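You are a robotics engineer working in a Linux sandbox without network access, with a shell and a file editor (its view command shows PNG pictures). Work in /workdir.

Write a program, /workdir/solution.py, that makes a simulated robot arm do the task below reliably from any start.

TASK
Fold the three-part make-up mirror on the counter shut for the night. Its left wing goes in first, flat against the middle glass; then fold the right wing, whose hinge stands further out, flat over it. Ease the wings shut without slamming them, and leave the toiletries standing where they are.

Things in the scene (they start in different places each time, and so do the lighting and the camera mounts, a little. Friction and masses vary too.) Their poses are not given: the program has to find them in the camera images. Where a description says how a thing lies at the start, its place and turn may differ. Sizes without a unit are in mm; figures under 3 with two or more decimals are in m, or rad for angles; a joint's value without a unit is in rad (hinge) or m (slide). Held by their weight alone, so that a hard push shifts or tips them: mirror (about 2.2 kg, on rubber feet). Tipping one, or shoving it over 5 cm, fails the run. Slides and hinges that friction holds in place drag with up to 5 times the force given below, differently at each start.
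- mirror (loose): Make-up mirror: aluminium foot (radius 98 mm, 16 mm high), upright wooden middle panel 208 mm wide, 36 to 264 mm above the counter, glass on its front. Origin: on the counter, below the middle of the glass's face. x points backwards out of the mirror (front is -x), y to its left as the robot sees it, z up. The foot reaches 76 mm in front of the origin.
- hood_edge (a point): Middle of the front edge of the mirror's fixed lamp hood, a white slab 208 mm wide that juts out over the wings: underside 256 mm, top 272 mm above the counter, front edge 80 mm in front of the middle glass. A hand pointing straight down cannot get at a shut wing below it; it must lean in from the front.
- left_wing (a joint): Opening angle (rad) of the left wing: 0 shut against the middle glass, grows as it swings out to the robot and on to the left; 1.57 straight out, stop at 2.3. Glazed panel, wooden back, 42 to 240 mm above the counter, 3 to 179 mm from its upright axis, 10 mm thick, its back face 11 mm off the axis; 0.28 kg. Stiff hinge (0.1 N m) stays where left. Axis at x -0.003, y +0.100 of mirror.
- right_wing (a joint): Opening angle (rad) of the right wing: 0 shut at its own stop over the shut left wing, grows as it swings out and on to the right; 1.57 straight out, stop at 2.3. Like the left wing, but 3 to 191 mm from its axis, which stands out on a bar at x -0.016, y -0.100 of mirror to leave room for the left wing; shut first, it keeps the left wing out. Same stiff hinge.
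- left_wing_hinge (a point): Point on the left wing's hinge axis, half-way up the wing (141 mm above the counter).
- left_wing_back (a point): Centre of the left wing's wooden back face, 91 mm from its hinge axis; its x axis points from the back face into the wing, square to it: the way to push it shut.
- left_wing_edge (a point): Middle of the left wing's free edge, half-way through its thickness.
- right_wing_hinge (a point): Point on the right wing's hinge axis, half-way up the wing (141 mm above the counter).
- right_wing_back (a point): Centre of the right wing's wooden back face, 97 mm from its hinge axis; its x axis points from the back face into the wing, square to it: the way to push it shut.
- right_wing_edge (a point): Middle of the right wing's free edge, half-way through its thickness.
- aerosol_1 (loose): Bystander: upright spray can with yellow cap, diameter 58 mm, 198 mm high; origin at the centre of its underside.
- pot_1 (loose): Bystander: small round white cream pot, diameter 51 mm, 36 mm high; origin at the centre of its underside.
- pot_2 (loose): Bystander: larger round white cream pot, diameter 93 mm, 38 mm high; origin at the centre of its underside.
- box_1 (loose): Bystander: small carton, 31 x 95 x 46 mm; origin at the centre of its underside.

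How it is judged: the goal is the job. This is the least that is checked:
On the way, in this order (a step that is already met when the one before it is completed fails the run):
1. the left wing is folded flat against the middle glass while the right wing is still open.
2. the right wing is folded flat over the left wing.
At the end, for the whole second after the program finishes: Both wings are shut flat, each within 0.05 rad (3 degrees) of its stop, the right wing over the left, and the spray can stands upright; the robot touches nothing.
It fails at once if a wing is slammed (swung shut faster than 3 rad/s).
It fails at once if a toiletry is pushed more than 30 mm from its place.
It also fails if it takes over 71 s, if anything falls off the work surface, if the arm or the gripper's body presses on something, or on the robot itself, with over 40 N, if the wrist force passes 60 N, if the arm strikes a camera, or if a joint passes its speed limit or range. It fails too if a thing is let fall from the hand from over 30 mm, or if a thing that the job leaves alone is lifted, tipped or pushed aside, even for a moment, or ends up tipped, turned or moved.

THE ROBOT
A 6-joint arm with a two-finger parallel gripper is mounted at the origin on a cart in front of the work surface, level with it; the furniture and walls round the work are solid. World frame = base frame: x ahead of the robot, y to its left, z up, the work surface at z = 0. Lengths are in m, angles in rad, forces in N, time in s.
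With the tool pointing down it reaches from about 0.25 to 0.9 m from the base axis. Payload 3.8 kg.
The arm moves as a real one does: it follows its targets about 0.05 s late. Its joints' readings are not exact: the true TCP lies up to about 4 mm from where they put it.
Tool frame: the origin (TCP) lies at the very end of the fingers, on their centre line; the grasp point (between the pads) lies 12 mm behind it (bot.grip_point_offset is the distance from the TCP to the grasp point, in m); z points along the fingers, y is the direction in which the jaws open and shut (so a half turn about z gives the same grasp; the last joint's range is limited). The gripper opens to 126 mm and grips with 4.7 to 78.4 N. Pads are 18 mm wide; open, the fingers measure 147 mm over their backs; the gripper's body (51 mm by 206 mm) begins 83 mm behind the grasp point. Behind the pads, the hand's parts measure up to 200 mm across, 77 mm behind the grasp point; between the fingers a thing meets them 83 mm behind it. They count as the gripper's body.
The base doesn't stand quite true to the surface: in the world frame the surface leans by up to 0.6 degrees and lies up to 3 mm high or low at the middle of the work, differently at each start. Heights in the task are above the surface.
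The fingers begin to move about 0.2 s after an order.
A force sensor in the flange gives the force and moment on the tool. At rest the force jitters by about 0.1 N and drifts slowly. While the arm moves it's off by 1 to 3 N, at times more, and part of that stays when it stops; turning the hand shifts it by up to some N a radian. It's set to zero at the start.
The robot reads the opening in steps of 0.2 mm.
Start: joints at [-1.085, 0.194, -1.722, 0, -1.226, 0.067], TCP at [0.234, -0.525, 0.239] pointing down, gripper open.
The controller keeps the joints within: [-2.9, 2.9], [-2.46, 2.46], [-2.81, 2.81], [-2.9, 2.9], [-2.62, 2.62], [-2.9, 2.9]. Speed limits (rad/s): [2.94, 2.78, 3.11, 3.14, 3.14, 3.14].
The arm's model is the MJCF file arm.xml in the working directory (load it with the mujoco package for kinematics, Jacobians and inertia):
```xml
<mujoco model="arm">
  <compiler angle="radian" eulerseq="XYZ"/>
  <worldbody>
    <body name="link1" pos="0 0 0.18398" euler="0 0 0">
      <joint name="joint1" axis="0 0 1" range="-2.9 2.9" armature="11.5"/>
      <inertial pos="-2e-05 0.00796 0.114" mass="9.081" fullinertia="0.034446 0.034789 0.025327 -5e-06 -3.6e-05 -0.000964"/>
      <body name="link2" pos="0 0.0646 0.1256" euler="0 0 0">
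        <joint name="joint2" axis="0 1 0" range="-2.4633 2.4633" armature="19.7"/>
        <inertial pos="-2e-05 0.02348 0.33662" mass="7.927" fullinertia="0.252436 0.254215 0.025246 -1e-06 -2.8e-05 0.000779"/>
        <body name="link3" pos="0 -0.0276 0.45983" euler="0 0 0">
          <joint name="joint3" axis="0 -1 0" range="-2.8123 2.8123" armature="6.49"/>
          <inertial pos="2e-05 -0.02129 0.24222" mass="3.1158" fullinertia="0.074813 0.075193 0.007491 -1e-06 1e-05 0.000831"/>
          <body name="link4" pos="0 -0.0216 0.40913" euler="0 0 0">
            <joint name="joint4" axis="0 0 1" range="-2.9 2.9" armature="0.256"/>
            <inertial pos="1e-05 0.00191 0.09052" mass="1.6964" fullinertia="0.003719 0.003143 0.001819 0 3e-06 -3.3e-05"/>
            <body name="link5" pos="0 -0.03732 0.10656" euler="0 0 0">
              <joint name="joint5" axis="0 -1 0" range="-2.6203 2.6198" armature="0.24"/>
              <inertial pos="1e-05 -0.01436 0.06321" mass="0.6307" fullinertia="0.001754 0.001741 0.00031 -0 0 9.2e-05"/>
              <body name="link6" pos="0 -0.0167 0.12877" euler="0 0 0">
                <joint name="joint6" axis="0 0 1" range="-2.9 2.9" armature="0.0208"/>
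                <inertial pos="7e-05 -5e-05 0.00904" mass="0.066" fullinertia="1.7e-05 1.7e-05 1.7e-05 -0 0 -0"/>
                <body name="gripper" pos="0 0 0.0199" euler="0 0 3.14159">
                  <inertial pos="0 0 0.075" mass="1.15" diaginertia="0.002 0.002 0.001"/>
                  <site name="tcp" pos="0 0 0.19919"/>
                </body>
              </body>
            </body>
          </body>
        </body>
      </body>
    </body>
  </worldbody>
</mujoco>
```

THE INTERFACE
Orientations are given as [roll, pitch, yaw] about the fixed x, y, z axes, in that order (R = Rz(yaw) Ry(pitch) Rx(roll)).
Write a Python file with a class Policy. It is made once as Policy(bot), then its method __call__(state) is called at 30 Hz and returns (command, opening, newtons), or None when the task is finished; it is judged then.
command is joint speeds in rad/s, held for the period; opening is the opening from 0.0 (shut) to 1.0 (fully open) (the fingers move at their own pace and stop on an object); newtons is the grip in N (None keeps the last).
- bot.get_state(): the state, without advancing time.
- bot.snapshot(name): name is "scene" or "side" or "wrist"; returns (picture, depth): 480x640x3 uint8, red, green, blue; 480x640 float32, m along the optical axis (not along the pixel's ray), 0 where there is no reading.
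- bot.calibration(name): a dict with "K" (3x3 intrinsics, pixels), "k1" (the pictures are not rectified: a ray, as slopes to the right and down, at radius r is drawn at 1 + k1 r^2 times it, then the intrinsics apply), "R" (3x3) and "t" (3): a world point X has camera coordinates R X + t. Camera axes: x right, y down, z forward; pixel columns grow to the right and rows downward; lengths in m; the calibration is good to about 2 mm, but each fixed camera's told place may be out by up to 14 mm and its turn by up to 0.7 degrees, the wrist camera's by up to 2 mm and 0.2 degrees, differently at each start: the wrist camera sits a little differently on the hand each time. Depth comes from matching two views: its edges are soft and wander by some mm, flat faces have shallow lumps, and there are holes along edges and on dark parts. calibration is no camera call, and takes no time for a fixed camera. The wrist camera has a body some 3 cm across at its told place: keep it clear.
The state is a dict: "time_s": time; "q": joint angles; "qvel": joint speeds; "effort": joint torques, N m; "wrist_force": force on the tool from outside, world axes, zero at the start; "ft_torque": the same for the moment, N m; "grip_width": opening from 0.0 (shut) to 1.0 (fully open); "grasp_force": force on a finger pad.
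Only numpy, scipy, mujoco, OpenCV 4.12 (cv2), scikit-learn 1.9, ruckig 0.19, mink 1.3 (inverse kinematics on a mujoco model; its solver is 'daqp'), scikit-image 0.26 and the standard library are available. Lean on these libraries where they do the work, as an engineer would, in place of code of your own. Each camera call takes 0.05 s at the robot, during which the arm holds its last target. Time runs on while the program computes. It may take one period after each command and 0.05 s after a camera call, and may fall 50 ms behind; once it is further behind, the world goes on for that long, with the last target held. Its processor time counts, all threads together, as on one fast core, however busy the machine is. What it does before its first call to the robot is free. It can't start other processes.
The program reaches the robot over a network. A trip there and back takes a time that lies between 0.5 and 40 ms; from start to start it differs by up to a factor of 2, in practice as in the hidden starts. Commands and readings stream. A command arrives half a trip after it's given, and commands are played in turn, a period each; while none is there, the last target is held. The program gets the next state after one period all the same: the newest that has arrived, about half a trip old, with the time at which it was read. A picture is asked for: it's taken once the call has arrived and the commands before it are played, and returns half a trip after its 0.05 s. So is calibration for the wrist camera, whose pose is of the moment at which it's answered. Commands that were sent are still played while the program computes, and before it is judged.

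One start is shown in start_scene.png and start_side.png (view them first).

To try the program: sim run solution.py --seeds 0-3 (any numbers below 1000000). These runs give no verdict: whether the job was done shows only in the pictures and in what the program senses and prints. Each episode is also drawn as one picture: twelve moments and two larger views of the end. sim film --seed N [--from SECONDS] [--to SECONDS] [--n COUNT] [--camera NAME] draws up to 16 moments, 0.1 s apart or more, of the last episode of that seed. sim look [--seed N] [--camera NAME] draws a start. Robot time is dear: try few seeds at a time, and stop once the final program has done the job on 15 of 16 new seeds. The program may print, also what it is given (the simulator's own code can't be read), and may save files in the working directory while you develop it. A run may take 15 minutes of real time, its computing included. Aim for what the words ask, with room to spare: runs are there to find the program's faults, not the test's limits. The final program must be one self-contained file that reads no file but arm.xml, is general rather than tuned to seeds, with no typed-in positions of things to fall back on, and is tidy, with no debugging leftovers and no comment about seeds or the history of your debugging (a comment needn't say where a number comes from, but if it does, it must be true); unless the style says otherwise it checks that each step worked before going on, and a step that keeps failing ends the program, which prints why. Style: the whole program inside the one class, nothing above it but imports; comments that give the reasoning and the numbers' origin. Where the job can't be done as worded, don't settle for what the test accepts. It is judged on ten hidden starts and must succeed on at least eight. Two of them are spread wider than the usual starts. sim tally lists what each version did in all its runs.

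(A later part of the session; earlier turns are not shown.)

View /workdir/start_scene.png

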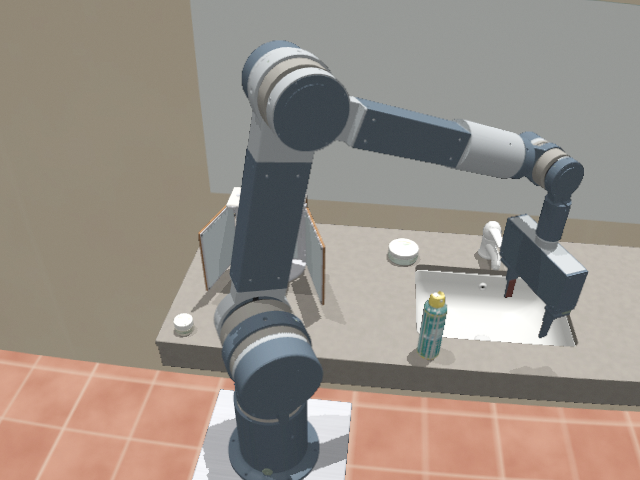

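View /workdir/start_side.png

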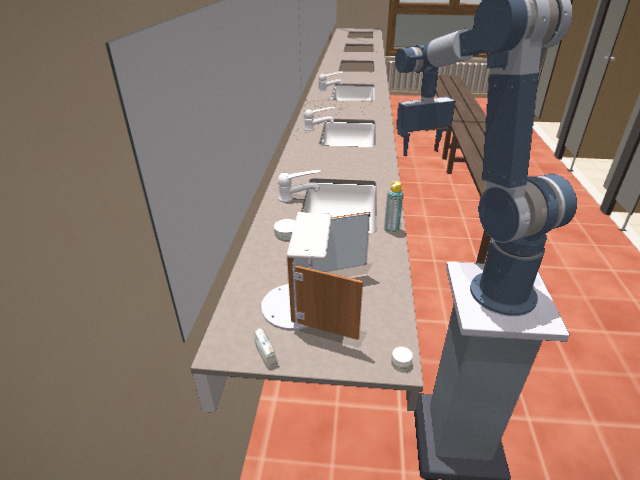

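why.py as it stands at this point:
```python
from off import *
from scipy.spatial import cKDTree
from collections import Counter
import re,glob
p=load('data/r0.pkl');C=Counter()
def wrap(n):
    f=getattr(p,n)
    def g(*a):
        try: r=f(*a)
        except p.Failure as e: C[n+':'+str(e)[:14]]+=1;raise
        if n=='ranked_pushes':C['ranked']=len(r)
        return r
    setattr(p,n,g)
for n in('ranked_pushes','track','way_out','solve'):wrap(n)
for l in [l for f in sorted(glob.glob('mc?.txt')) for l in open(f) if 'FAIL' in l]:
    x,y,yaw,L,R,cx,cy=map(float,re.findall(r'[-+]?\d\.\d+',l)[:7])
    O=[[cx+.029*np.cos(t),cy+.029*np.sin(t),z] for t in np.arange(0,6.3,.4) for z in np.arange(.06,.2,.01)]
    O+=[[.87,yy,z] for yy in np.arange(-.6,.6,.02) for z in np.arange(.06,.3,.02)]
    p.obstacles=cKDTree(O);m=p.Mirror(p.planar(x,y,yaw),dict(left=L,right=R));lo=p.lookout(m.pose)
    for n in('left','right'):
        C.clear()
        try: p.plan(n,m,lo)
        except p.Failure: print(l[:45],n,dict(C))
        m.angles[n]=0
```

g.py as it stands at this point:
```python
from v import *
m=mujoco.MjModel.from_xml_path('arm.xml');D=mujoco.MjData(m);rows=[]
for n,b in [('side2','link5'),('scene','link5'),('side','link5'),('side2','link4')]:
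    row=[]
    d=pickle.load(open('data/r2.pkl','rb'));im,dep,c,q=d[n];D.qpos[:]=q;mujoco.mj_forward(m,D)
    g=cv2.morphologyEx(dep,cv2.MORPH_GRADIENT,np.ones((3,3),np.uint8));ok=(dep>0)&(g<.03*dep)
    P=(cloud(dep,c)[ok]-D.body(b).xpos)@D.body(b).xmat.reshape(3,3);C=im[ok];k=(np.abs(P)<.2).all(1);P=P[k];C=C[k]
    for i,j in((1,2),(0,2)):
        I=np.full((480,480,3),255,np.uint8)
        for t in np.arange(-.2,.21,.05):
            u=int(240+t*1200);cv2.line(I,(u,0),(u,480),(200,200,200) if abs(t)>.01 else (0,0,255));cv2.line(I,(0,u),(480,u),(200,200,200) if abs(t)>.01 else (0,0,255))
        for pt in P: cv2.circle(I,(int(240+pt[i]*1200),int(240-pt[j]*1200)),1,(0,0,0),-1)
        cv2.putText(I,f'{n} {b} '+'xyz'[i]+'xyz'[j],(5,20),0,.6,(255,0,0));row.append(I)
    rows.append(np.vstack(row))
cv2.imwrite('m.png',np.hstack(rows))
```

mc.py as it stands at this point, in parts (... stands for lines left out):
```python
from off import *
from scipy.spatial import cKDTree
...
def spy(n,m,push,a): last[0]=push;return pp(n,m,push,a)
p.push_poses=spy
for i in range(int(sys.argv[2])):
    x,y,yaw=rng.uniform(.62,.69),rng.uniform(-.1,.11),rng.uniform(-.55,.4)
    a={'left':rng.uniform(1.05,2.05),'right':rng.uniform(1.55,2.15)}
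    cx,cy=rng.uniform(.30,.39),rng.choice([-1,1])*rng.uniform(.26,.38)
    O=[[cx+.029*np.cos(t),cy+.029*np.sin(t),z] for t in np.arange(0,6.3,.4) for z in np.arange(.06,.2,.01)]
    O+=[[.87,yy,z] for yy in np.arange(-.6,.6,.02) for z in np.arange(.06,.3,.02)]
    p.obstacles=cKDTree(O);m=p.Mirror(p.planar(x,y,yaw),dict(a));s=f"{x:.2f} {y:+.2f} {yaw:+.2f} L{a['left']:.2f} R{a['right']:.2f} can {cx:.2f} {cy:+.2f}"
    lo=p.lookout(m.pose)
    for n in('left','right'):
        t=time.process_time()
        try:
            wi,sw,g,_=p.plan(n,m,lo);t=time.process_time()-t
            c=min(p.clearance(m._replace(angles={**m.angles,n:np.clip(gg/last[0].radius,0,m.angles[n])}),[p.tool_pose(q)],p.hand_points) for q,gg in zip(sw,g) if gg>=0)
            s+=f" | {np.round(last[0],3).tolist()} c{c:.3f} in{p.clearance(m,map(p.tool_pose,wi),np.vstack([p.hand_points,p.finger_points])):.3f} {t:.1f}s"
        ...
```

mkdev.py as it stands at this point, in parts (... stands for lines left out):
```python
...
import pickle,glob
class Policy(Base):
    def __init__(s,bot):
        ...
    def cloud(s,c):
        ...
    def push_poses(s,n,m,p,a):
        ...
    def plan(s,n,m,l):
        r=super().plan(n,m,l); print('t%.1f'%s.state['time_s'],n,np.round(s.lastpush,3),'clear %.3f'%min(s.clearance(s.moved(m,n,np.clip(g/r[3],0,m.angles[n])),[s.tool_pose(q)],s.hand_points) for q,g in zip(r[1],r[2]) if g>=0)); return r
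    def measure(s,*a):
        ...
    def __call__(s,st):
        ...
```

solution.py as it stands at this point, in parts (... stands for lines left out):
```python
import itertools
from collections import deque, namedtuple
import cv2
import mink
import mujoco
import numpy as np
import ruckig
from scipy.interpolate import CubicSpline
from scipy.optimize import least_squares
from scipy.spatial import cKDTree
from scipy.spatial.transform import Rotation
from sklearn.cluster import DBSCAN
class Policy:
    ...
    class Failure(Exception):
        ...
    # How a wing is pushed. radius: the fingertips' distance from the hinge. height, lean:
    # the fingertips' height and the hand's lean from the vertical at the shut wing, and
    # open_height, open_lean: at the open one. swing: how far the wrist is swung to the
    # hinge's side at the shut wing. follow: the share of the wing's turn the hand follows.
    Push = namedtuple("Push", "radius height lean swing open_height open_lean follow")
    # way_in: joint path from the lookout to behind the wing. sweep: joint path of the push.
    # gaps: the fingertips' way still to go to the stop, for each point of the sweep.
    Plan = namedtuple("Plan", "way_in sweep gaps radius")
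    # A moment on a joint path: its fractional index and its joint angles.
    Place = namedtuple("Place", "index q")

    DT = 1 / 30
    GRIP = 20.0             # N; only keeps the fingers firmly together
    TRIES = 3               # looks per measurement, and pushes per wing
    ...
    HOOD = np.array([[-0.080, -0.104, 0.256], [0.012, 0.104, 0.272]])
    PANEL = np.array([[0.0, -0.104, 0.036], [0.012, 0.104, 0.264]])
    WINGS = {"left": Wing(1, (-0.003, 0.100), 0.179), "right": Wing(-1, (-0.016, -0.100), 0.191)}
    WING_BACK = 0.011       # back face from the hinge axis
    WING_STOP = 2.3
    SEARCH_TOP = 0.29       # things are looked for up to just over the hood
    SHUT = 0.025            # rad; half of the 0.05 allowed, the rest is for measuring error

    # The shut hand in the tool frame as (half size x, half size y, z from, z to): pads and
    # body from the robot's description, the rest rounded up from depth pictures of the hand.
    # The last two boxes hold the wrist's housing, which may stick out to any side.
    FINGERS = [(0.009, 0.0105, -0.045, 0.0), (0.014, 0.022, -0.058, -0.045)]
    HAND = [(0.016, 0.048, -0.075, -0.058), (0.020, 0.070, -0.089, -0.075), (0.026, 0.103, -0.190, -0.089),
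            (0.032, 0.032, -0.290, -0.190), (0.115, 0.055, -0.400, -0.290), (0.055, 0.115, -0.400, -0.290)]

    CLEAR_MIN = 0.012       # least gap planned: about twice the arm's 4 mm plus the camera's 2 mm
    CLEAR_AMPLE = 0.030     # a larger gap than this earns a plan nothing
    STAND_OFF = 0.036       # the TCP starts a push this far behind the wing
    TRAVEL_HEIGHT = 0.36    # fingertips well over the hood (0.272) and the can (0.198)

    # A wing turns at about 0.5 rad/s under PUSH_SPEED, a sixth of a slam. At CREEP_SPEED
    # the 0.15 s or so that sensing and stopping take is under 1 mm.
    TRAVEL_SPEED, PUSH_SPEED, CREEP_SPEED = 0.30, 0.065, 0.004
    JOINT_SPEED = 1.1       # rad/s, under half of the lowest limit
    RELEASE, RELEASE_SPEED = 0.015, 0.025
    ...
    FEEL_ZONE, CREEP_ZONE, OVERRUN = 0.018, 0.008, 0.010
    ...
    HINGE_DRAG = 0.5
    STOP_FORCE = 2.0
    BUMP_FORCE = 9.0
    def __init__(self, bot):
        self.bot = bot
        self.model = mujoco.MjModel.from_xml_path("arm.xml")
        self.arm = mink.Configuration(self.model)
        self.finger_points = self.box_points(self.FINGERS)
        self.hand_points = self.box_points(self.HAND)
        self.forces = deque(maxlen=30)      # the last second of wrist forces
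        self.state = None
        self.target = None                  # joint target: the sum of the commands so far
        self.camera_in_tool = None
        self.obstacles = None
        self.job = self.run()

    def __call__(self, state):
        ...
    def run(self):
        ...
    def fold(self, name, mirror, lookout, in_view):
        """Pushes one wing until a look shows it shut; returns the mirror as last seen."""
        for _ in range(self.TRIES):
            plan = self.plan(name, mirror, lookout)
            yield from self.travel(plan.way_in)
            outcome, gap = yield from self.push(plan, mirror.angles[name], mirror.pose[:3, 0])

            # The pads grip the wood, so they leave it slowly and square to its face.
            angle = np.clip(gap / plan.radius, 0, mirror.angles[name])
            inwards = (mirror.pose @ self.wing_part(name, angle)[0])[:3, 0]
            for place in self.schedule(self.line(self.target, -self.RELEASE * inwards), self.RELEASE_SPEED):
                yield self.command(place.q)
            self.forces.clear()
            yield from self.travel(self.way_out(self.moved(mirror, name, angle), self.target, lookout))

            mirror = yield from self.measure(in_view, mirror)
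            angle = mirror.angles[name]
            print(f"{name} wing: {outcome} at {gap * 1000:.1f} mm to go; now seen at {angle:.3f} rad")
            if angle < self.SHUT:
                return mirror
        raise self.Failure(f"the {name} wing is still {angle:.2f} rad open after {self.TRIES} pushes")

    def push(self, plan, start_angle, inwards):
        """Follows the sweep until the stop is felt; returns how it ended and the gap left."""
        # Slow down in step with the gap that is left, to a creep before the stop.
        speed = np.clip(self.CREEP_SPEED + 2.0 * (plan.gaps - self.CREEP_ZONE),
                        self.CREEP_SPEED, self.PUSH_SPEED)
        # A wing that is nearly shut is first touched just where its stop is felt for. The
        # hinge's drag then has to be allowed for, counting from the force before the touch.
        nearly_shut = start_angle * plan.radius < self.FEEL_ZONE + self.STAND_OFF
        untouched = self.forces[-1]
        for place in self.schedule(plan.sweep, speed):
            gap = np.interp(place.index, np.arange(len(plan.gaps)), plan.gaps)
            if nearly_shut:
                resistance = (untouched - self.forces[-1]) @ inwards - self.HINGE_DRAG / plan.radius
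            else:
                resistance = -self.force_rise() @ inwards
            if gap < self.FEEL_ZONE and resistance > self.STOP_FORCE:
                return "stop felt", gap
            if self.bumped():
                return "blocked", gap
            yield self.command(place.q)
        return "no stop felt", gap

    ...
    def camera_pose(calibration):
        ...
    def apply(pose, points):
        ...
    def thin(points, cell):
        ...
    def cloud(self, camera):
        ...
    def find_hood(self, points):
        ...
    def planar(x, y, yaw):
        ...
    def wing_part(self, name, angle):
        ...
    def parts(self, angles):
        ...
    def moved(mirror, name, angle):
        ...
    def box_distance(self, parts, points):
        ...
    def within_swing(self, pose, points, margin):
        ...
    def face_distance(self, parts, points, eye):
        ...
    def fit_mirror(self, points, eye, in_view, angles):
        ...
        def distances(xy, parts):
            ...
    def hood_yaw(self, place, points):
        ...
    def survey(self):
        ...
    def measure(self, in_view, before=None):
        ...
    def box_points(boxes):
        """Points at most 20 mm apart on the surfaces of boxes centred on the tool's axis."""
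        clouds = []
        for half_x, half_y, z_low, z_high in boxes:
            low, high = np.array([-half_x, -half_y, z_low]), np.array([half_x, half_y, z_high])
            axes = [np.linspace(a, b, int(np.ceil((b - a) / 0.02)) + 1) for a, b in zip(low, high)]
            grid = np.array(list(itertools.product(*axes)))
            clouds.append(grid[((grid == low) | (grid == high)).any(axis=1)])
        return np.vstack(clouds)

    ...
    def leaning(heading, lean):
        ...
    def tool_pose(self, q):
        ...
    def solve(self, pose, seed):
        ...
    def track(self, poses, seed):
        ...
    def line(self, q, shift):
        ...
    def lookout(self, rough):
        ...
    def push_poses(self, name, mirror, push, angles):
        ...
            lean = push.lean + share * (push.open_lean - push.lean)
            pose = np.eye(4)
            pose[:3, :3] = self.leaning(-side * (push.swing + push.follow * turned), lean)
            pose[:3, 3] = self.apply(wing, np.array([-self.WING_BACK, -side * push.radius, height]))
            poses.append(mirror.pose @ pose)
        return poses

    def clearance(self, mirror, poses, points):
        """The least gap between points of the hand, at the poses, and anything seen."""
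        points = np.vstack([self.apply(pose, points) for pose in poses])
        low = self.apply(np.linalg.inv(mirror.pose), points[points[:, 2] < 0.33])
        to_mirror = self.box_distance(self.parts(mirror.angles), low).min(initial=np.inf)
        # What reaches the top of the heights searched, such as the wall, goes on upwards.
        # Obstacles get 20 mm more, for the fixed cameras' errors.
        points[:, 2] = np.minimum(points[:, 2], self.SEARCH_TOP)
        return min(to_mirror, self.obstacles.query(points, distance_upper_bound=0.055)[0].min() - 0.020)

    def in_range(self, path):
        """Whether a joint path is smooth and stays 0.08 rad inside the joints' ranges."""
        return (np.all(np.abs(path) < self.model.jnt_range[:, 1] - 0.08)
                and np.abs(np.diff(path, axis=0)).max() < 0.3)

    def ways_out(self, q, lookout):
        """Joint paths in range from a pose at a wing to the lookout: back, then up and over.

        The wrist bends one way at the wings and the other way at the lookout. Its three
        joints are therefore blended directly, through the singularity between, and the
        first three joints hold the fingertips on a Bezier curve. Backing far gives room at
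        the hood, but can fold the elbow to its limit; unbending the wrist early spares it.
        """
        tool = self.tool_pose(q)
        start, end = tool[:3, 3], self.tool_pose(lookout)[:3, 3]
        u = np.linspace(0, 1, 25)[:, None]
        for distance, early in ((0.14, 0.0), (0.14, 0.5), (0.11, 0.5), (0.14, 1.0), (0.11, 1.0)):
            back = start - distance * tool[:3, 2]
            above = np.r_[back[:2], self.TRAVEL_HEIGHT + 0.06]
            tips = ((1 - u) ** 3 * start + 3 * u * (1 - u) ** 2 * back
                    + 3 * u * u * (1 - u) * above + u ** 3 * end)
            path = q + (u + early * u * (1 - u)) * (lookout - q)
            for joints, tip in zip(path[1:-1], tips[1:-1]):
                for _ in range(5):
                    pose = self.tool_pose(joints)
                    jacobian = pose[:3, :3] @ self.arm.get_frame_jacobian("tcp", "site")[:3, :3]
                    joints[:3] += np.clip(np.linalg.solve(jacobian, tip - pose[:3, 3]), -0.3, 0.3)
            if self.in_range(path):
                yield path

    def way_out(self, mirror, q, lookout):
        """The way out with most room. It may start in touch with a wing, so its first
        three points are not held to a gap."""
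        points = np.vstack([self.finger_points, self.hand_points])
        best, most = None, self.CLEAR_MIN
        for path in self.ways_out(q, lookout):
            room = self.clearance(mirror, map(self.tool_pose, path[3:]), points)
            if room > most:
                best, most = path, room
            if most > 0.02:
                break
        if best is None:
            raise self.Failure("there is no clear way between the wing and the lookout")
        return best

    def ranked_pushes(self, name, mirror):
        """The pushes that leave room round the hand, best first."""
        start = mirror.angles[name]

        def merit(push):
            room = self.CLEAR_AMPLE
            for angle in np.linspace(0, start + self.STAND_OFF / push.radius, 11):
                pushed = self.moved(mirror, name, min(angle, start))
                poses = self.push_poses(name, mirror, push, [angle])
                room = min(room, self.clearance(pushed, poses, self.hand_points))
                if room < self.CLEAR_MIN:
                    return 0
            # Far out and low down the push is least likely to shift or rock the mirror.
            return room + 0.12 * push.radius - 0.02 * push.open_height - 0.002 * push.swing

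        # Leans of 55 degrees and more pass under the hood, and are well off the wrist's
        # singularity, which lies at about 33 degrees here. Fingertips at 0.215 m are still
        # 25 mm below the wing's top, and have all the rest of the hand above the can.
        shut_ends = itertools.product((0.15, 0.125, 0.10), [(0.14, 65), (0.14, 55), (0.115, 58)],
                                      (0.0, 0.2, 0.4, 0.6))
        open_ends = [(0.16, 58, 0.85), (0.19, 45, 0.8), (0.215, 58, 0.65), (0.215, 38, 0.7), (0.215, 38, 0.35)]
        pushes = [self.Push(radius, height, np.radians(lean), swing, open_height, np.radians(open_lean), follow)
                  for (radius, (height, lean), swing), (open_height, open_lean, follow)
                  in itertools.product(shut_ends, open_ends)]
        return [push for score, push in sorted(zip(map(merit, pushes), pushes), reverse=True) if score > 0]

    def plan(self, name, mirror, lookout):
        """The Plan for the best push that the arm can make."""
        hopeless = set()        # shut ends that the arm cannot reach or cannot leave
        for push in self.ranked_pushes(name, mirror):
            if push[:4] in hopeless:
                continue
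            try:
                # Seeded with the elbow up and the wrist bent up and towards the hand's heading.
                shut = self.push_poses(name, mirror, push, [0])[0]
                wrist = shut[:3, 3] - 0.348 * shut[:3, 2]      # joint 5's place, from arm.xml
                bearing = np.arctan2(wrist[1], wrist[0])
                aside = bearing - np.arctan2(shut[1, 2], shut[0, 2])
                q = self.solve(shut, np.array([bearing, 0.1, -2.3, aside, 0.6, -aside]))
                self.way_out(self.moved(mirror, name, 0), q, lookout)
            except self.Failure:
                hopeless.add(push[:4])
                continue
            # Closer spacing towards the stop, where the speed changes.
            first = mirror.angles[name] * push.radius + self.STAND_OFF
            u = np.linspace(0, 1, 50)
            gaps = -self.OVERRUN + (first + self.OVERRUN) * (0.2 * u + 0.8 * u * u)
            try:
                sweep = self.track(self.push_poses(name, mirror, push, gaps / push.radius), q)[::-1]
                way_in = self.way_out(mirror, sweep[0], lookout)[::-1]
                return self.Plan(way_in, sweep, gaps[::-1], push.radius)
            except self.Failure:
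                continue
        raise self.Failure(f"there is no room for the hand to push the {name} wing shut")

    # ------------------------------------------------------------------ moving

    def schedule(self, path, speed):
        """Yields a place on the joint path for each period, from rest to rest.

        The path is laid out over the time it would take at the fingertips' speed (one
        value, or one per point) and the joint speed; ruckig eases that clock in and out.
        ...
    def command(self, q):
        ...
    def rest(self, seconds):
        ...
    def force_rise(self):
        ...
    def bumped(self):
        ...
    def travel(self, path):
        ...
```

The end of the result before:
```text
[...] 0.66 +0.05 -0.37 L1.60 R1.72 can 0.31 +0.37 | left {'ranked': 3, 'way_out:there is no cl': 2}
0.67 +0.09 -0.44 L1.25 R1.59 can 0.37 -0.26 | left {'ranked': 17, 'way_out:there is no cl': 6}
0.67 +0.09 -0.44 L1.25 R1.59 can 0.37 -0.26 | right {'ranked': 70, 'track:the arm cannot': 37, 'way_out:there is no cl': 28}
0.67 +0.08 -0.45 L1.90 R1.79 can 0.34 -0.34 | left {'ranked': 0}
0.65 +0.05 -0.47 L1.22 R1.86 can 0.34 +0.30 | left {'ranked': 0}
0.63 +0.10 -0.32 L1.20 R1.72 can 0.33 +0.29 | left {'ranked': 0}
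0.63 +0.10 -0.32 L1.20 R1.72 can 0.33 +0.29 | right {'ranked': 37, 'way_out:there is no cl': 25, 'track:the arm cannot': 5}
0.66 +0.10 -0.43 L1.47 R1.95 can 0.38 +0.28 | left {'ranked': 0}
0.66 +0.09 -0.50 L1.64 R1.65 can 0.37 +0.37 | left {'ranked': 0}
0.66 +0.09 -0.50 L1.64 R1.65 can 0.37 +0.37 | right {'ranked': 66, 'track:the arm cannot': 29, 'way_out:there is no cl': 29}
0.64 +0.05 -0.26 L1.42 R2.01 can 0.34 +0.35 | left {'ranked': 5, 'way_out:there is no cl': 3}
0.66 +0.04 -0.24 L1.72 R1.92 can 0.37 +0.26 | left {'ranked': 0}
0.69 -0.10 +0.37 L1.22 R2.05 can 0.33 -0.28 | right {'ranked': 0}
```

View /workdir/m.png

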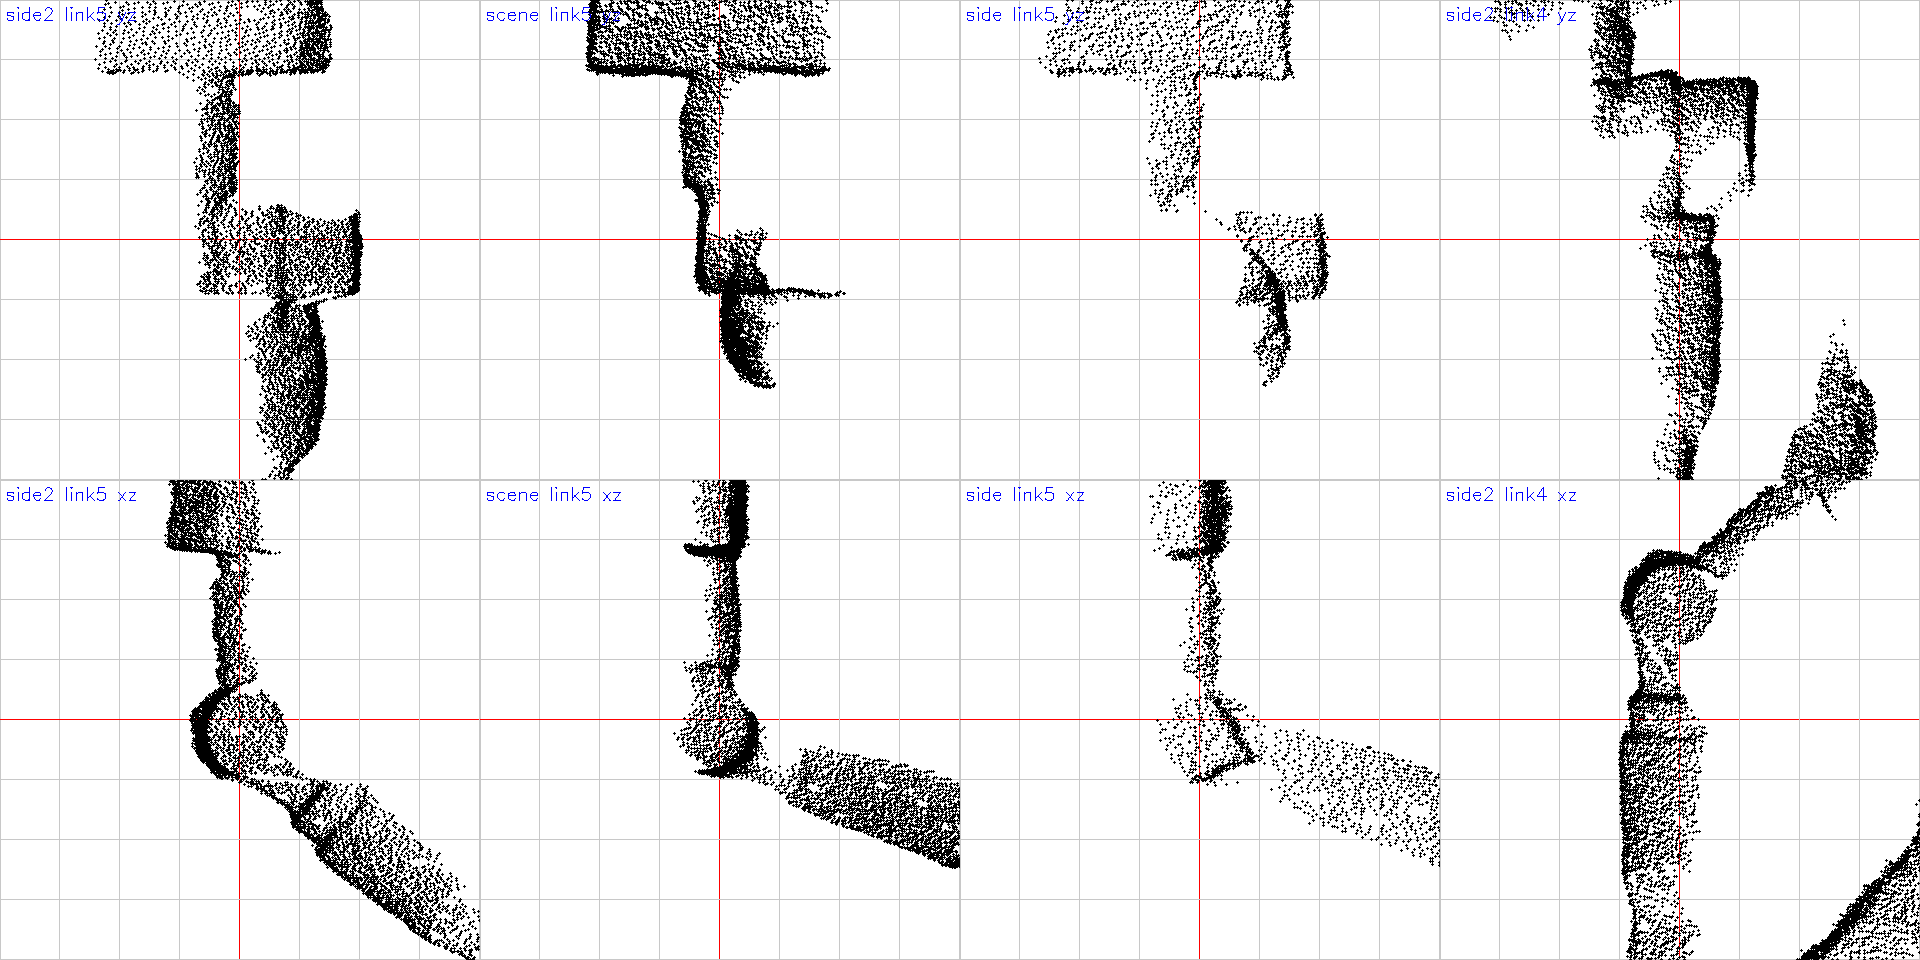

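```bash
cd /workdir; sed -i "s/\[('side2','link5'),('scene','link5'),('side','link5'),('side2','link4')\]/[('side2','link2'),('scene','link2'),('side','link2')]/; s/(np.abs(P)<.2).all(1)/(np.abs(P)<.2).all(1)/" g.py; python g.py
```

View /workdir/m.png

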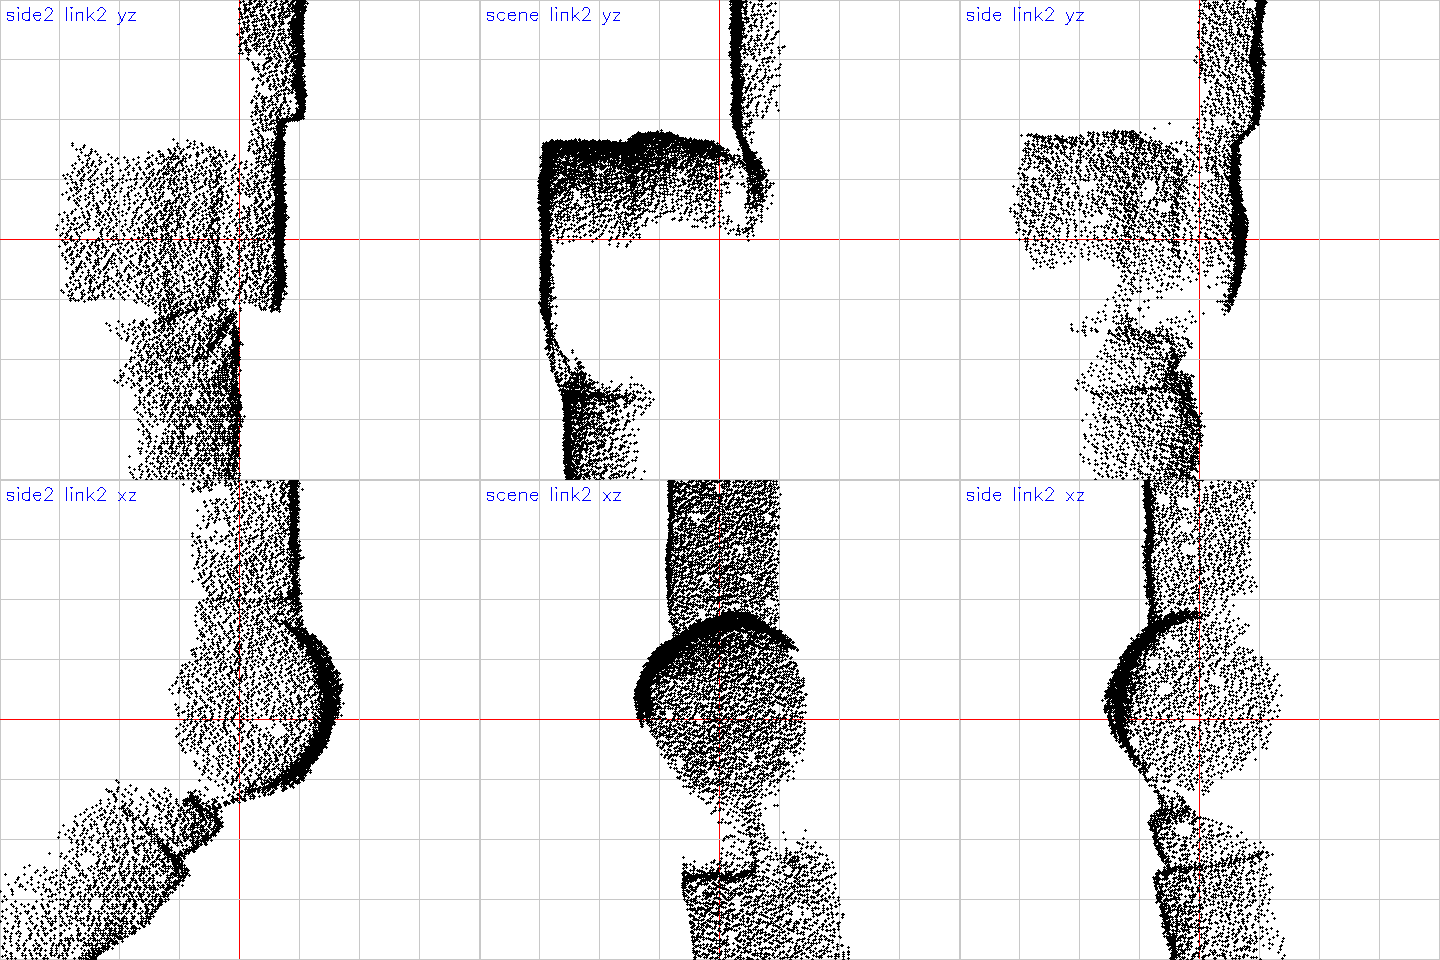

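```bash
cd /workdir; python - <<'E'
s=open('solution.py').read()
a=s.index("    # The shut hand in the tool frame");b=s.index("    CLEAR_MIN =")
s=s[:a]+'''    # The robot as boxes. Pads and gripper body are from its description; the rest is
    # rounded up from depth pictures of it. The shut hand is given in the tool frame, the
    # housing of joint 5 in link5's frame, the shoulder and upper arm in link2's.
    FINGERS = np.array([[[-0.009, -0.011, -0.045], [0.009, 0.011, 0.0]],
                        [[-0.014, -0.022, -0.058], [0.014, 0.022, -0.045]]])
    HAND = np.array([[[-0.016, -0.048, -0.075], [0.016, 0.048, -0.058]],
                     [[-0.020, -0.070, -0.089], [0.020, 0.070, -0.075]],
                     [[-0.026, -0.103, -0.205], [0.026, 0.103, -0.089]],
                     [[-0.030, -0.030, -0.350], [0.030, 0.030, -0.205]]])
    WRIST = np.array([[[-0.040, -0.045, -0.040], [0.040, 0.100, 0.040]]])
    UPPER_ARM = np.array([[[-0.080, -0.155, -0.080], [0.080, 0.045, 0.090]],
                          [[-0.050, -0.005, 0.0], [0.050, 0.060, 0.460]]])

'''+s[b:]
s=s.replace('''        self.hand_points = self.box_points(self.HAND)
''','''        self.hand_points = self.box_points(self.HAND)
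        self.wrist_points = self.box_points(self.WRIST)
''')
s=s.replace('''boxes centred on the tool's axis."""''','''boxes."""''').replace('''        for half_x, half_y, z_low, z_high in boxes:
            low, high = np.array([-half_x, -half_y, z_low]), np.array([half_x, half_y, z_high])
''','''        for low, high in boxes:
''')
s=s.replace('''    def clearance(self, mirror, poses, points):
        """The least gap between points of the hand, at the poses, and anything seen."""
        points = np.vstack([self.apply(pose, points) for pose in poses])
''','''    def clearance(self, mirror, points):
        """The least gap between points in the world and anything seen."""
''')
s=s.replace('''        points[:, 2] = np.minimum(points[:, 2], self.SEARCH_TOP)
''','''        points = np.minimum(points, [np.inf, np.inf, self.SEARCH_TOP])
''')
s=s.replace('''    def in_range(''','''    def path_clearance(self, mirror, path, tool_points):
        """The least gap along a joint path: of the wrist and the given points of the hand
        to anything seen, and of the wrist to the arm's own shoulder and upper arm."""
        points, to_self = [], np.inf
        for q in path:
            tool = self.tool_pose(q)
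            link2, link5 = (self.arm.get_transform_frame_to_world(link, "body").as_matrix()
                            for link in ("link2", "link5"))
            wrist = self.apply(link5, self.wrist_points)
            to_self = min(to_self, self.box_distance([(link2, box) for box in self.UPPER_ARM], wrist).min())
            points += [wrist, self.apply(tool, tool_points)]
        return min(to_self, self.clearance(mirror, np.vstack(points)))

    def in_range(''')
s=s.replace("room = self.clearance(mirror, map(self.tool_pose, path[3:]), points)","room = self.path_clearance(mirror, path[3:], points)")
s=s.replace('''                poses = self.push_poses(name, mirror, push, [angle])
                room = min(room, self.clearance(pushed, poses, self.hand_points))
''','''                pose = self.push_poses(name, mirror, push, [angle])[0]
                room = min(room, self.clearance(pushed, self.apply(pose, self.hand_points)))
''')
s=s.replace('''                way_in = self.way_out(mirror, sweep[0], lookout)[::-1]
                return self.Plan(way_in, sweep, gaps[::-1], push.radius)
''','''                # The hand's room is known by now, but not yet that of the wrist.
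                if self.path_clearance(mirror, sweep, np.empty((0, 3))) > self.CLEAR_MIN:
                    way_in = self.way_out(mirror, sweep[0], lookout)[::-1]
                    return self.Plan(way_in, sweep, gaps[::-1], push.radius)
''')
s=s.replace("(0.215, 38, 0.7), (0.215, 38, 0.35)]","(0.215, 40, 0.7),\n                     (0.22, 28, 0.5), (0.22, 28, 0.3)]")
s=s.replace("at 0.215 m are still\n        # 25 mm below","at 0.22 m are still\n        # 20 mm below")
open('solution.py','w').write(s)
s=open('mc.py').read()
s=s.replace("p.clearance(m._replace(angles={**m.angles,n:np.clip(gg/last[0].radius,0,m.angles[n])}),[p.tool_pose(q)],p.hand_points)","p.path_clearance(m._replace(angles={**m.angles,n:np.clip(gg/last[0].radius,0,m.angles[n])}),[q],p.hand_points)").replace("p.clearance(m,map(p.tool_pose,wi),","p.path_clearance(m,wi,")
open('mc.py','w').write(s)
s=open('mkdev.py').read()
s=s.replace("s.clearance(s.moved","s.path_clearance(s.moved").replace("[s.tool_pose(q)]","[q]")
open('mkdev.py','w').write(s)
E
export OMP_NUM_THREADS=1
for i in 1 2 3 4; do python mc.py $i 30 > mc$i.txt & done; wait; cat mc?.txt | grep -E "FAIL|c-|c0.0[01]| [3-9]\..s"; python why.py
```

```text
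0.66 +0.10 -0.41 L2.00 R1.74 can 0.34 -0.31 | FAIL left | [0.1, 0.14, 1.134, 0.4, 0.16, 1.012, 0.85] c0.023 in0.027 4.4s
0.68 +0.10 -0.41 L1.53 R2.09 can 0.34 -0.33 | [0.125, 0.14, 1.134, 0.2, 0.16, 1.012, 0.85] c0.017 in0.013 1.0s | [0.15, 0.14, 1.134, 0.4, 0.16, 1.012, 0.85] c0.024 in0.030 2.1s
0.63 +0.07 -0.49 L1.88 R1.65 can 0.33 -0.30 | FAIL left | FAIL right
0.64 +0.01 -0.36 L2.05 R1.70 can 0.32 -0.29 | FAIL left | [0.1, 0.14, 1.134, 0.2, 0.16, 1.012, 0.85] c0.023 in0.018 2.9s
0.67 +0.05 -0.43 L1.43 R1.80 can 0.36 -0.31 | [0.1, 0.14, 1.134, 0.4, 0.215, 1.012, 0.65] c0.024 in0.029 1.4s | [0.125, 0.14, 1.134, 0.4, 0.16, 1.012, 0.85] c0.022 in0.029 3.8s
0.66 +0.08 +0.14 L1.42 R1.82 can 0.33 -0.28 | [0.1, 0.14, 1.134, 0.2, 0.16, 1.012, 0.85] c0.030 in0.029 0.7s | [0.15, 0.115, 1.012, 0.2, 0.16, 1.012, 0.85] c0.013 in0.030 1.3s
0.67 +0.03 +0.32 L1.74 R1.85 can 0.31 -0.29 | [0.1, 0.14, 1.134, 0.2, 0.16, 1.012, 0.85] c0.026 in0.030 0.8s | [0.15, 0.14, 1.134, 0.2, 0.215, 1.012, 0.65] c0.016 in0.026 1.6s
0.69 -0.02 -0.27 L1.90 R1.62 can 0.37 +0.31 | FAIL left | [0.15, 0.14, 1.134, 0.2, 0.16, 1.012, 0.85] c0.032 in0.030 1.5s
0.67 -0.01 -0.35 L1.96 R1.56 can 0.33 -0.29 | FAIL left | [0.1, 0.14, 1.134, 0.2, 0.16, 1.012, 0.85] c0.018 in0.029 3.3s
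0.66 +0.08 +0.15 L1.65 R1.72 can 0.37 -0.29 | [0.1, 0.14, 1.134, 0.2, 0.16, 1.012, 0.85] c0.027 in0.029 0.7s | [0.15, 0.14, 1.134, 0.2, 0.16, 1.012, 0.85] c0.014 in0.018 1.5s
0.63 +0.10 -0.04 L1.82 R1.87 can 0.36 +0.28 | [0.125, 0.115, 1.012, 0.4, 0.215, 0.698, 0.7] c0.016 in0.027 0.7s | [0.15, 0.14, 0.96, 0.2, 0.16, 1.012, 0.85] c0.027 in0.030 1.2s
0.67 +0.02 -0.40 L2.00 R1.64 can 0.35 -0.28 | FAIL left | [0.1, 0.14, 1.134, 0.2, 0.16, 1.012, 0.85] c0.024 in0.029 3.5s
0.64 +0.01 -0.34 L1.15 R1.57 can 0.36 +0.37 | FAIL left | [0.1, 0.14, 1.134, 0.4, 0.16, 1.012, 0.85] c0.024 in0.027 4.1s
0.66 +0.10 -0.33 L1.74 R1.88 can 0.30 +0.37 | [0.125, 0.14, 1.134, 0.4, 0.215, 1.012, 0.65] c0.024 in0.024 1.5s | [0.125, 0.14, 1.134, 0.4, 0.16, 1.012, 0.85] c0.024 in0.029 3.2s
0.67 +0.09 +0.27 L1.84 R1.58 can 0.39 -0.33 | [0.1, 0.14, 1.134, 0.4, 0.16, 1.012, 0.85] c0.024 in0.026 0.6s | [0.15, 0.14, 1.134, 0.2, 0.16, 1.012, 0.85] c0.012 in0.030 1.5s
0.66 +0.05 -0.37 L1.60 R1.72 can 0.31 +0.37 | [0.1, 0.14, 1.134, 0.4, 0.215, 1.012, 0.65] c0.024 in0.020 1.4s | [0.1, 0.14, 1.134, 0.2, 0.16, 1.012, 0.85] c0.026 in0.029 3.6s
0.67 +0.10 -0.40 L1.57 R1.96 can 0.34 -0.37 | [0.125, 0.14, 1.134, 0.4, 0.19, 0.785, 0.8] c0.012 in0.012 1.5s | [0.125, 0.14, 1.134, 0.4, 0.16, 1.012, 0.85] c0.024 in0.029 3.3s
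0.67 +0.09 -0.44 L1.25 R1.59 can 0.37 -0.26 | FAIL left | [0.1, 0.14, 1.134, 0.4, 0.16, 1.012, 0.85] c0.020 in0.021 5.0s
0.69 -0.03 +0.09 L1.78 R1.71 can 0.30 -0.37 | [0.1, 0.14, 1.134, 0.2, 0.16, 1.012, 0.85] c0.026 in0.030 0.8s | [0.15, 0.115, 1.012, 0.2, 0.16, 1.012, 0.85] c0.012 in0.030 1.6s
0.67 +0.08 -0.45 L1.90 R1.79 can 0.34 -0.34 | FAIL left | [0.1, 0.14, 1.134, 0.2, 0.16, 1.012, 0.85] c0.023 in0.023 3.6s
0.63 +0.06 +0.16 L1.62 R2.10 can 0.32 -0.28 | [0.125, 0.14, 1.134, 0.2, 0.16, 1.012, 0.85] c0.028 in0.030 1.2s | [0.15, 0.115, 1.012, 0.2, 0.16, 1.012, 0.85] c0.013 in0.029 1.7s
0.68 +0.10 +0.12 L1.26 R1.88 can 0.36 -0.27 | [0.1, 0.14, 1.134, 0.2, 0.16, 1.012, 0.85] c0.031 in0.029 0.9s | [0.15, 0.115, 1.012, 0.2, 0.16, 1.012, 0.85] c0.013 in0.029 1.4s
0.65 +0.05 -0.47 L1.22 R1.86 can 0.34 +0.30 | [0.1, 0.14, 1.134, 0.4, 0.16, 1.012, 0.85] c0.015 in0.015 1.3s | [0.1, 0.14, 1.134, 0.4, 0.16, 1.012, 0.85] c0.024 in0.028 3.9s
0.63 +0.10 -0.32 L1.20 R1.72 can 0.33 +0.29 | [0.1, 0.14, 1.134, 0.4, 0.19, 0.785, 0.8] c0.024 in0.026 0.6s | [0.1, 0.14, 1.134, 0.4, 0.16, 1.012, 0.85] c0.025 in0.023 3.4s
0.66 +0.10 -0.43 L1.47 R1.95 can 0.38 +0.28 | [0.125, 0.14, 1.134, 0.4, 0.22, 0.489, 0.5] c0.012 in0.024 1.3s | [0.1, 0.14, 0.96, 0.2, 0.16, 1.012, 0.85] c0.025 in0.030 1.1s
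0.66 +0.09 -0.50 L1.64 R1.65 can 0.37 +0.37 | FAIL left | FAIL right
0.66 +0.04 -0.24 L1.72 R1.92 can 0.37 +0.26 | [0.15, 0.14, 1.134, 0.4, 0.22, 0.489, 0.5] c0.015 in0.023 2.0s | [0.15, 0.14, 1.134, 0.2, 0.16, 1.012, 0.85] c0.030 in0.029 1.2s
0.65 +0.10 +0.33 L1.23 R1.92 can 0.36 -0.34 | [0.1, 0.14, 1.134, 0.2, 0.16, 1.012, 0.85] c0.033 in0.029 1.0s | [0.15, 0.14, 1.134, 0.2, 0.16, 1.012, 0.85] c0.015 in0.029 1.5s
0.66 +0.07 -0.29 L1.43 R1.76 can 0.39 -0.31 | [0.1, 0.14, 1.134, 0.4, 0.16, 1.012, 0.85] c0.020 in0.016 1.0s | [0.1, 0.14, 1.134, 0.2, 0.16, 1.012, 0.85] c0.020 in0.030 3.2s
0.69 -0.10 +0.37 L1.22 R2.05 can 0.33 -0.28 | [0.125, 0.14, 1.134, 0.2, 0.16, 1.012, 0.85] c0.031 in0.028 1.0s | [0.15, 0.14, 0.96, 0.2, 0.215, 1.012, 0.65] c0.013 in0.026 1.5s
0.63 +0.08 -0.27 L1.87 R1.68 can 0.34 -0.36 | [0.1, 0.14, 1.134, 0.4, 0.215, 0.698, 0.7] c0.013 in0.023 1.7s | [0.1, 0.14, 1.134, 0.4, 0.16, 1.012, 0.85] c0.024 in0.020 3.7s
0.64 -0.00 +0.21 L1.42 R2.08 can 0.35 -0.37 | [0.125, 0.14, 1.134, 0.2, 0.16, 1.012, 0.85] c0.030 in0.030 0.9s | [0.15, 0.14, 1.134, 0.2, 0.16, 1.012, 0.85] c0.013 in0.029 1.4s
0.63 +0.07 -0.49 L1.88 R1.65 can 0.33 -0.30 | left {'ranked': 13, 'way_out:there is no cl': 7}
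0.63 +0.07 -0.49 L1.88 R1.65 can 0.33 -0.30 | right {'ranked': 96, 'track:the arm cannot': 75, 'way_out:there is no cl': 17}
0.64 +0.01 -0.36 L2.05 R1.70 can 0.32 -0.29 | left {'ranked': 15, 'way_out:there is no cl': 5}
0.69 -0.02 -0.27 L1.90 R1.62 can 0.37 +0.31 | left {'ranked': 15, 'way_out:there is no cl': 4}
0.67 -0.01 -0.35 L1.96 R1.56 can 0.33 -0.29 | left {'ranked': 4, 'way_out:there is no cl': 3}
0.67 +0.02 -0.40 L2.00 R1.64 can 0.35 -0.28 | left {'ranked': 4, 'way_out:there is no cl': 2}
0.64 +0.01 -0.34 L1.15 R1.57 can 0.36 +0.37 | left {'ranked': 16, 'way_out:there is no cl': 4}
0.67 +0.09 -0.44 L1.25 R1.59 can 0.37 -0.26 | left {'ranked': 20, 'way_out:there is no cl': 5}
0.67 +0.08 -0.45 L1.90 R1.79 can 0.34 -0.34 | left {'ranked': 7, 'way_out:there is no cl': 5}
0.66 +0.09 -0.50 L1.64 R1.65 can 0.37 +0.37 | left {'ranked': 21, 'way_out:there is no cl': 7}
0.66 +0.09 -0.50 L1.64 R1.65 can 0.37 +0.37 | right {'ranked': 96, 'track:the arm cannot': 61, 'way_out:there is no cl': 31}
```

```bash
cd /workdir; python - <<'E'
s=open('solution.py').read()
s=s.replace('''        the hood, but can fold the elbow to its limit; unbending the wrist early spares it.
''','''        the hood, but can fold the elbow to its limit. Unbending the wrist early spares the
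        elbow; unbending it late keeps the hand from swinging towards the other wing.
''')
s=s.replace('''in ((0.14, 0.0), (0.14, 0.5), (0.11, 0.5), (0.14, 1.0), (0.11, 1.0)):''','''in ((0.14, 0.0), (0.14, 0.5), (0.14, -0.5), (0.14, -1.0),
                                (0.11, 0.5), (0.14, 1.0), (0.11, 1.0), (0.18, -1.0)):''')
a=s.index("    def way_out(");b=s.index("    def ranked_pushes")
s=s[:a]+'''    def way_out(self, mirror, q, lookout, least):
        """A roomy way out, and its gap, which must exceed least. It starts close to a
        wing, so its first two points are not held to the gap."""
        points = np.vstack([self.finger_points, self.hand_points])
        best, most = None, least
        for path in self.ways_out(q, lookout):
            room = self.path_clearance(mirror, path[2:], points)
            if room > most:
                best, most = path, room
            if most > self.CLEAR_GOOD:
                break
        if best is None:
            raise self.Failure("there is no clear way between the wing and the lookout")
        return best, most

'''+s[b:]
a=s.index("    def plan(");b=s.index("    # ------------------------------------------------------------------ moving")
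s=s[:a]+'''    def released(self, name, mirror, push, lookout):
        """The joints just off the shut wing, having checked that the arm can leave from there."""
        pose = self.push_poses(name, mirror, push, [self.RELEASE / push.radius])[0]
        # Seeded with the elbow up and the wrist bent up and towards the hand's heading.
        wrist = pose[:3, 3] - 0.348 * pose[:3, 2]      # joint 5's place, from arm.xml
        bearing = np.arctan2(wrist[1], wrist[0])
        aside = bearing - np.arctan2(pose[1, 2], pose[0, 2])
        q = self.solve(pose, np.array([bearing, 0.1, -2.3, aside, 0.6, -aside]))
        self.way_out(self.moved(mirror, name, 0), q, lookout, self.CLEAR_MIN)
        return q

    def plan(self, name, mirror, lookout):
        """The Plan for the best push that the arm can make.

        The ranking knows only the hand; here the joints and the wrist's room come in.
        """
        shut_ends = {}          # joints for each shut end tried, None if it is no use
        found = []
        for push in self.ranked_pushes(name, mirror):
            # Closer spacing towards the stop, where the speed changes.
            first = mirror.angles[name] * push.radius + self.STAND_OFF
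            u = np.linspace(0, 1, 50)
            gaps = -self.OVERRUN + (first + self.OVERRUN) * (0.2 * u + 0.8 * u * u)
            end = push[:4]
            try:
                if end not in shut_ends:
                    shut_ends[end] = None
                    shut_ends[end] = self.released(name, mirror, push, lookout)
                if shut_ends[end] is None:
                    continue
                sweep = self.track(self.push_poses(name, mirror, push, gaps / push.radius), shut_ends[end])[::-1]
                way, way_room = self.way_out(mirror, sweep[0], lookout, self.CLEAR_MIN)
            except self.Failure:
                continue
            room = min(way_room, self.path_clearance(mirror, sweep, np.empty((0, 3))))
            if room > self.CLEAR_MIN:
                found.append((room, self.Plan(way[::-1], sweep, gaps[::-1], push)))
            # Each costs a fifth of a second or so, hence only a few tight ones are compared.
            if room > self.CLEAR_GOOD or len(found) == 5:
                break
        if not found:
            raise self.Failure(f"there is no room for the hand to push the {name} wing shut")
        return max(found, key=lambda entry: entry[0])[1]

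'''+s[b:]
s=s.replace('"way_in sweep gaps radius"','"way_in sweep gaps push"').replace("plan.radius","plan.push.radius")
s=s.replace('''            yield from self.travel(self.way_out(self.moved(mirror, name, angle), self.target, lookout))
''','''            # The stop is a little off where it was planned, so less room must do here.
            way, _ = self.way_out(self.moved(mirror, name, angle), self.target, lookout, self.CLEAR_MIN / 2)
            yield from self.travel(way)
''')
s=s.replace('''    CLEAR_AMPLE =''','''    CLEAR_GOOD = 0.020      # with this gap the search for a better path ends
    CLEAR_AMPLE =''')
s=s.replace("def push(self, plan","def shut(self, plan").replace("self.push(plan","self.shut(plan")
open('solution.py','w').write(s)
s=open('mc.py').read()
s=s.replace("wi,sw,g,_=p.plan(n,m,lo)","wi,sw,g,last[0]=p.plan(n,m,lo)")
open('mc.py','w').write(s)
s=open('mkdev.py').read()
s=s.replace("np.round(s.lastpush,3)","np.round(r[3],3)").replace("g/r[3],","g/r[3].radius,")
open('mkdev.py','w').write(s)
E
export OMP_NUM_THREADS=1
for i in 1 2 3 4; do python mc.py $i 40 > mc$i.txt & done; wait; cat mc?.txt | grep -E "FAIL|c-|c0.0[01]| [4-9]\..s"; python why.py
```

```text
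0.66 +0.10 -0.41 L2.00 R1.74 can 0.34 -0.31 | [0.125, 0.14, 1.134, 0.4, 0.22, 0.489, 0.5] c0.015 in0.022 0.8s | [0.1, 0.14, 1.134, 0.4, 0.16, 1.012, 0.85] c0.023 in0.027 3.8s
0.63 +0.07 -0.49 L1.88 R1.65 can 0.33 -0.30 | [0.125, 0.14, 1.134, 0.4, 0.22, 0.489, 0.5] c0.015 in0.023 1.1s | FAIL right
0.64 +0.01 -0.36 L2.05 R1.70 can 0.32 -0.29 | [0.125, 0.115, 1.012, 0.4, 0.22, 0.489, 0.5] c0.011 in0.022 1.6s | [0.1, 0.14, 1.134, 0.4, 0.19, 0.785, 0.8] c0.023 in0.027 4.8s
0.69 -0.02 -0.27 L1.90 R1.62 can 0.37 +0.31 | [0.1, 0.14, 1.134, 0.2, 0.215, 0.698, 0.7] c0.017 in0.025 0.9s | [0.15, 0.14, 1.134, 0.2, 0.16, 1.012, 0.85] c0.032 in0.030 1.7s
0.67 -0.01 -0.35 L1.96 R1.56 can 0.33 -0.29 | FAIL left | [0.125, 0.14, 1.134, 0.4, 0.19, 0.785, 0.8] c0.024 in0.027 3.3s
0.63 +0.10 -0.04 L1.82 R1.87 can 0.36 +0.28 | [0.15, 0.14, 1.134, 0.4, 0.215, 0.698, 0.7] c0.015 in0.027 0.6s | [0.15, 0.14, 0.96, 0.2, 0.16, 1.012, 0.85] c0.027 in0.030 0.8s
0.67 +0.02 -0.40 L2.00 R1.64 can 0.35 -0.28 | [0.125, 0.14, 1.134, 0.4, 0.22, 0.489, 0.5] c0.015 in0.022 0.6s | [0.1, 0.14, 1.134, 0.2, 0.16, 1.012, 0.85] c0.024 in0.029 2.4s
0.69 +0.10 +0.21 L1.72 R2.06 can 0.38 +0.26 | [0.15, 0.14, 1.134, 0.4, 0.215, 0.698, 0.7] c0.019 in0.027 0.8s | [0.15, 0.14, 1.134, 0.2, 0.16, 1.012, 0.85] c0.022 in0.022 1.4s
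0.63 -0.02 -0.46 L1.65 R1.71 can 0.32 +0.27 | [0.125, 0.14, 1.134, 0.4, 0.215, 1.012, 0.65] c0.022 in0.029 1.0s | FAIL right
0.62 +0.07 -0.49 L1.14 R2.13 can 0.37 +0.30 | [0.125, 0.14, 0.96, 0.2, 0.19, 0.785, 0.8] c0.020 in0.028 0.9s | [0.1, 0.14, 0.96, 0.4, 0.16, 1.012, 0.85] c0.018 in0.019 3.8s
0.67 +0.09 -0.44 L1.25 R1.59 can 0.37 -0.26 | [0.1, 0.14, 1.134, 0.4, 0.19, 0.785, 0.8] c0.024 in0.026 0.8s | [0.1, 0.115, 1.012, 0.4, 0.16, 1.012, 0.85] c0.019 in0.021 6.8s
0.67 +0.10 -0.21 L1.70 R1.68 can 0.38 +0.28 | [0.1, 0.14, 0.96, 0.2, 0.215, 1.012, 0.65] c0.018 in0.026 0.8s | [0.125, 0.14, 0.96, 0.2, 0.16, 1.012, 0.85] c0.027 in0.030 1.2s
0.63 -0.04 -0.50 L1.81 R1.77 can 0.36 -0.29 | [0.125, 0.14, 1.134, 0.4, 0.22, 0.489, 0.5] c0.015 in0.023 1.2s | FAIL right
0.64 -0.01 -0.34 L1.94 R1.73 can 0.39 -0.27 | [0.125, 0.14, 1.134, 0.4, 0.215, 0.698, 0.7] c0.017 in0.025 1.0s | [0.1, 0.14, 1.134, 0.4, 0.19, 0.785, 0.8] c0.023 in0.027 2.5s
0.67 +0.08 -0.45 L1.90 R1.79 can 0.34 -0.34 | [0.125, 0.14, 1.134, 0.4, 0.22, 0.489, 0.5] c0.015 in0.023 0.9s | [0.1, 0.14, 1.134, 0.2, 0.16, 1.012, 0.85] c0.023 in0.023 3.2s
0.66 +0.10 -0.43 L1.47 R1.95 can 0.38 +0.28 | [0.15, 0.115, 1.012, 0.4, 0.22, 0.489, 0.5] c0.016 in0.024 0.8s | [0.1, 0.14, 0.96, 0.2, 0.16, 1.012, 0.85] c0.025 in0.030 1.0s
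0.66 +0.09 -0.50 L1.64 R1.65 can 0.37 +0.37 | [0.1, 0.14, 1.134, 0.2, 0.215, 1.012, 0.65] c0.019 in0.023 1.4s | FAIL right
0.66 +0.04 -0.24 L1.72 R1.92 can 0.37 +0.26 | [0.125, 0.14, 1.134, 0.2, 0.215, 0.698, 0.7] c0.017 in0.025 1.7s | [0.15, 0.14, 1.134, 0.2, 0.16, 1.012, 0.85] c0.030 in0.029 1.4s
0.68 +0.09 -0.53 L1.71 R1.75 can 0.31 -0.28 | [0.125, 0.14, 1.134, 0.4, 0.22, 0.489, 0.5] c0.015 in0.023 0.6s | [0.1, 0.14, 1.134, 0.4, 0.16, 1.012, 0.85] c0.023 in0.027 3.8s
0.69 -0.10 +0.37 L1.22 R2.05 can 0.33 -0.28 | [0.125, 0.14, 1.134, 0.2, 0.16, 1.012, 0.85] c0.031 in0.028 0.8s | [0.15, 0.14, 0.96, 0.0, 0.215, 1.012, 0.65] c0.019 in0.024 2.0s
0.63 +0.08 -0.27 L1.87 R1.68 can 0.34 -0.36 | [0.1, 0.14, 1.134, 0.4, 0.215, 1.012, 0.65] c0.024 in0.028 0.9s | [0.1, 0.14, 0.96, 0.4, 0.16, 1.012, 0.85] c0.018 in0.020 6.0s
0.63 +0.07 -0.49 L1.88 R1.65 can 0.33 -0.30 | right {'ranked': 96, 'track:the arm cannot': 78, 'way_out:there is no cl': 18}
0.67 -0.01 -0.35 L1.96 R1.56 can 0.33 -0.29 | left {'ranked': 4}
0.63 -0.02 -0.46 L1.65 R1.71 can 0.32 +0.27 | right {'ranked': 94, 'track:the arm cannot': 52, 'way_out:there is no cl': 42}
0.63 -0.04 -0.50 L1.81 R1.77 can 0.36 -0.29 | right {'ranked': 63, 'track:the arm cannot': 38, 'way_out:there is no cl': 25}
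0.66 +0.09 -0.50 L1.64 R1.65 can 0.37 +0.37 | right {'ranked': 96, 'track:the arm cannot': 63, 'way_out:there is no cl': 33}
```

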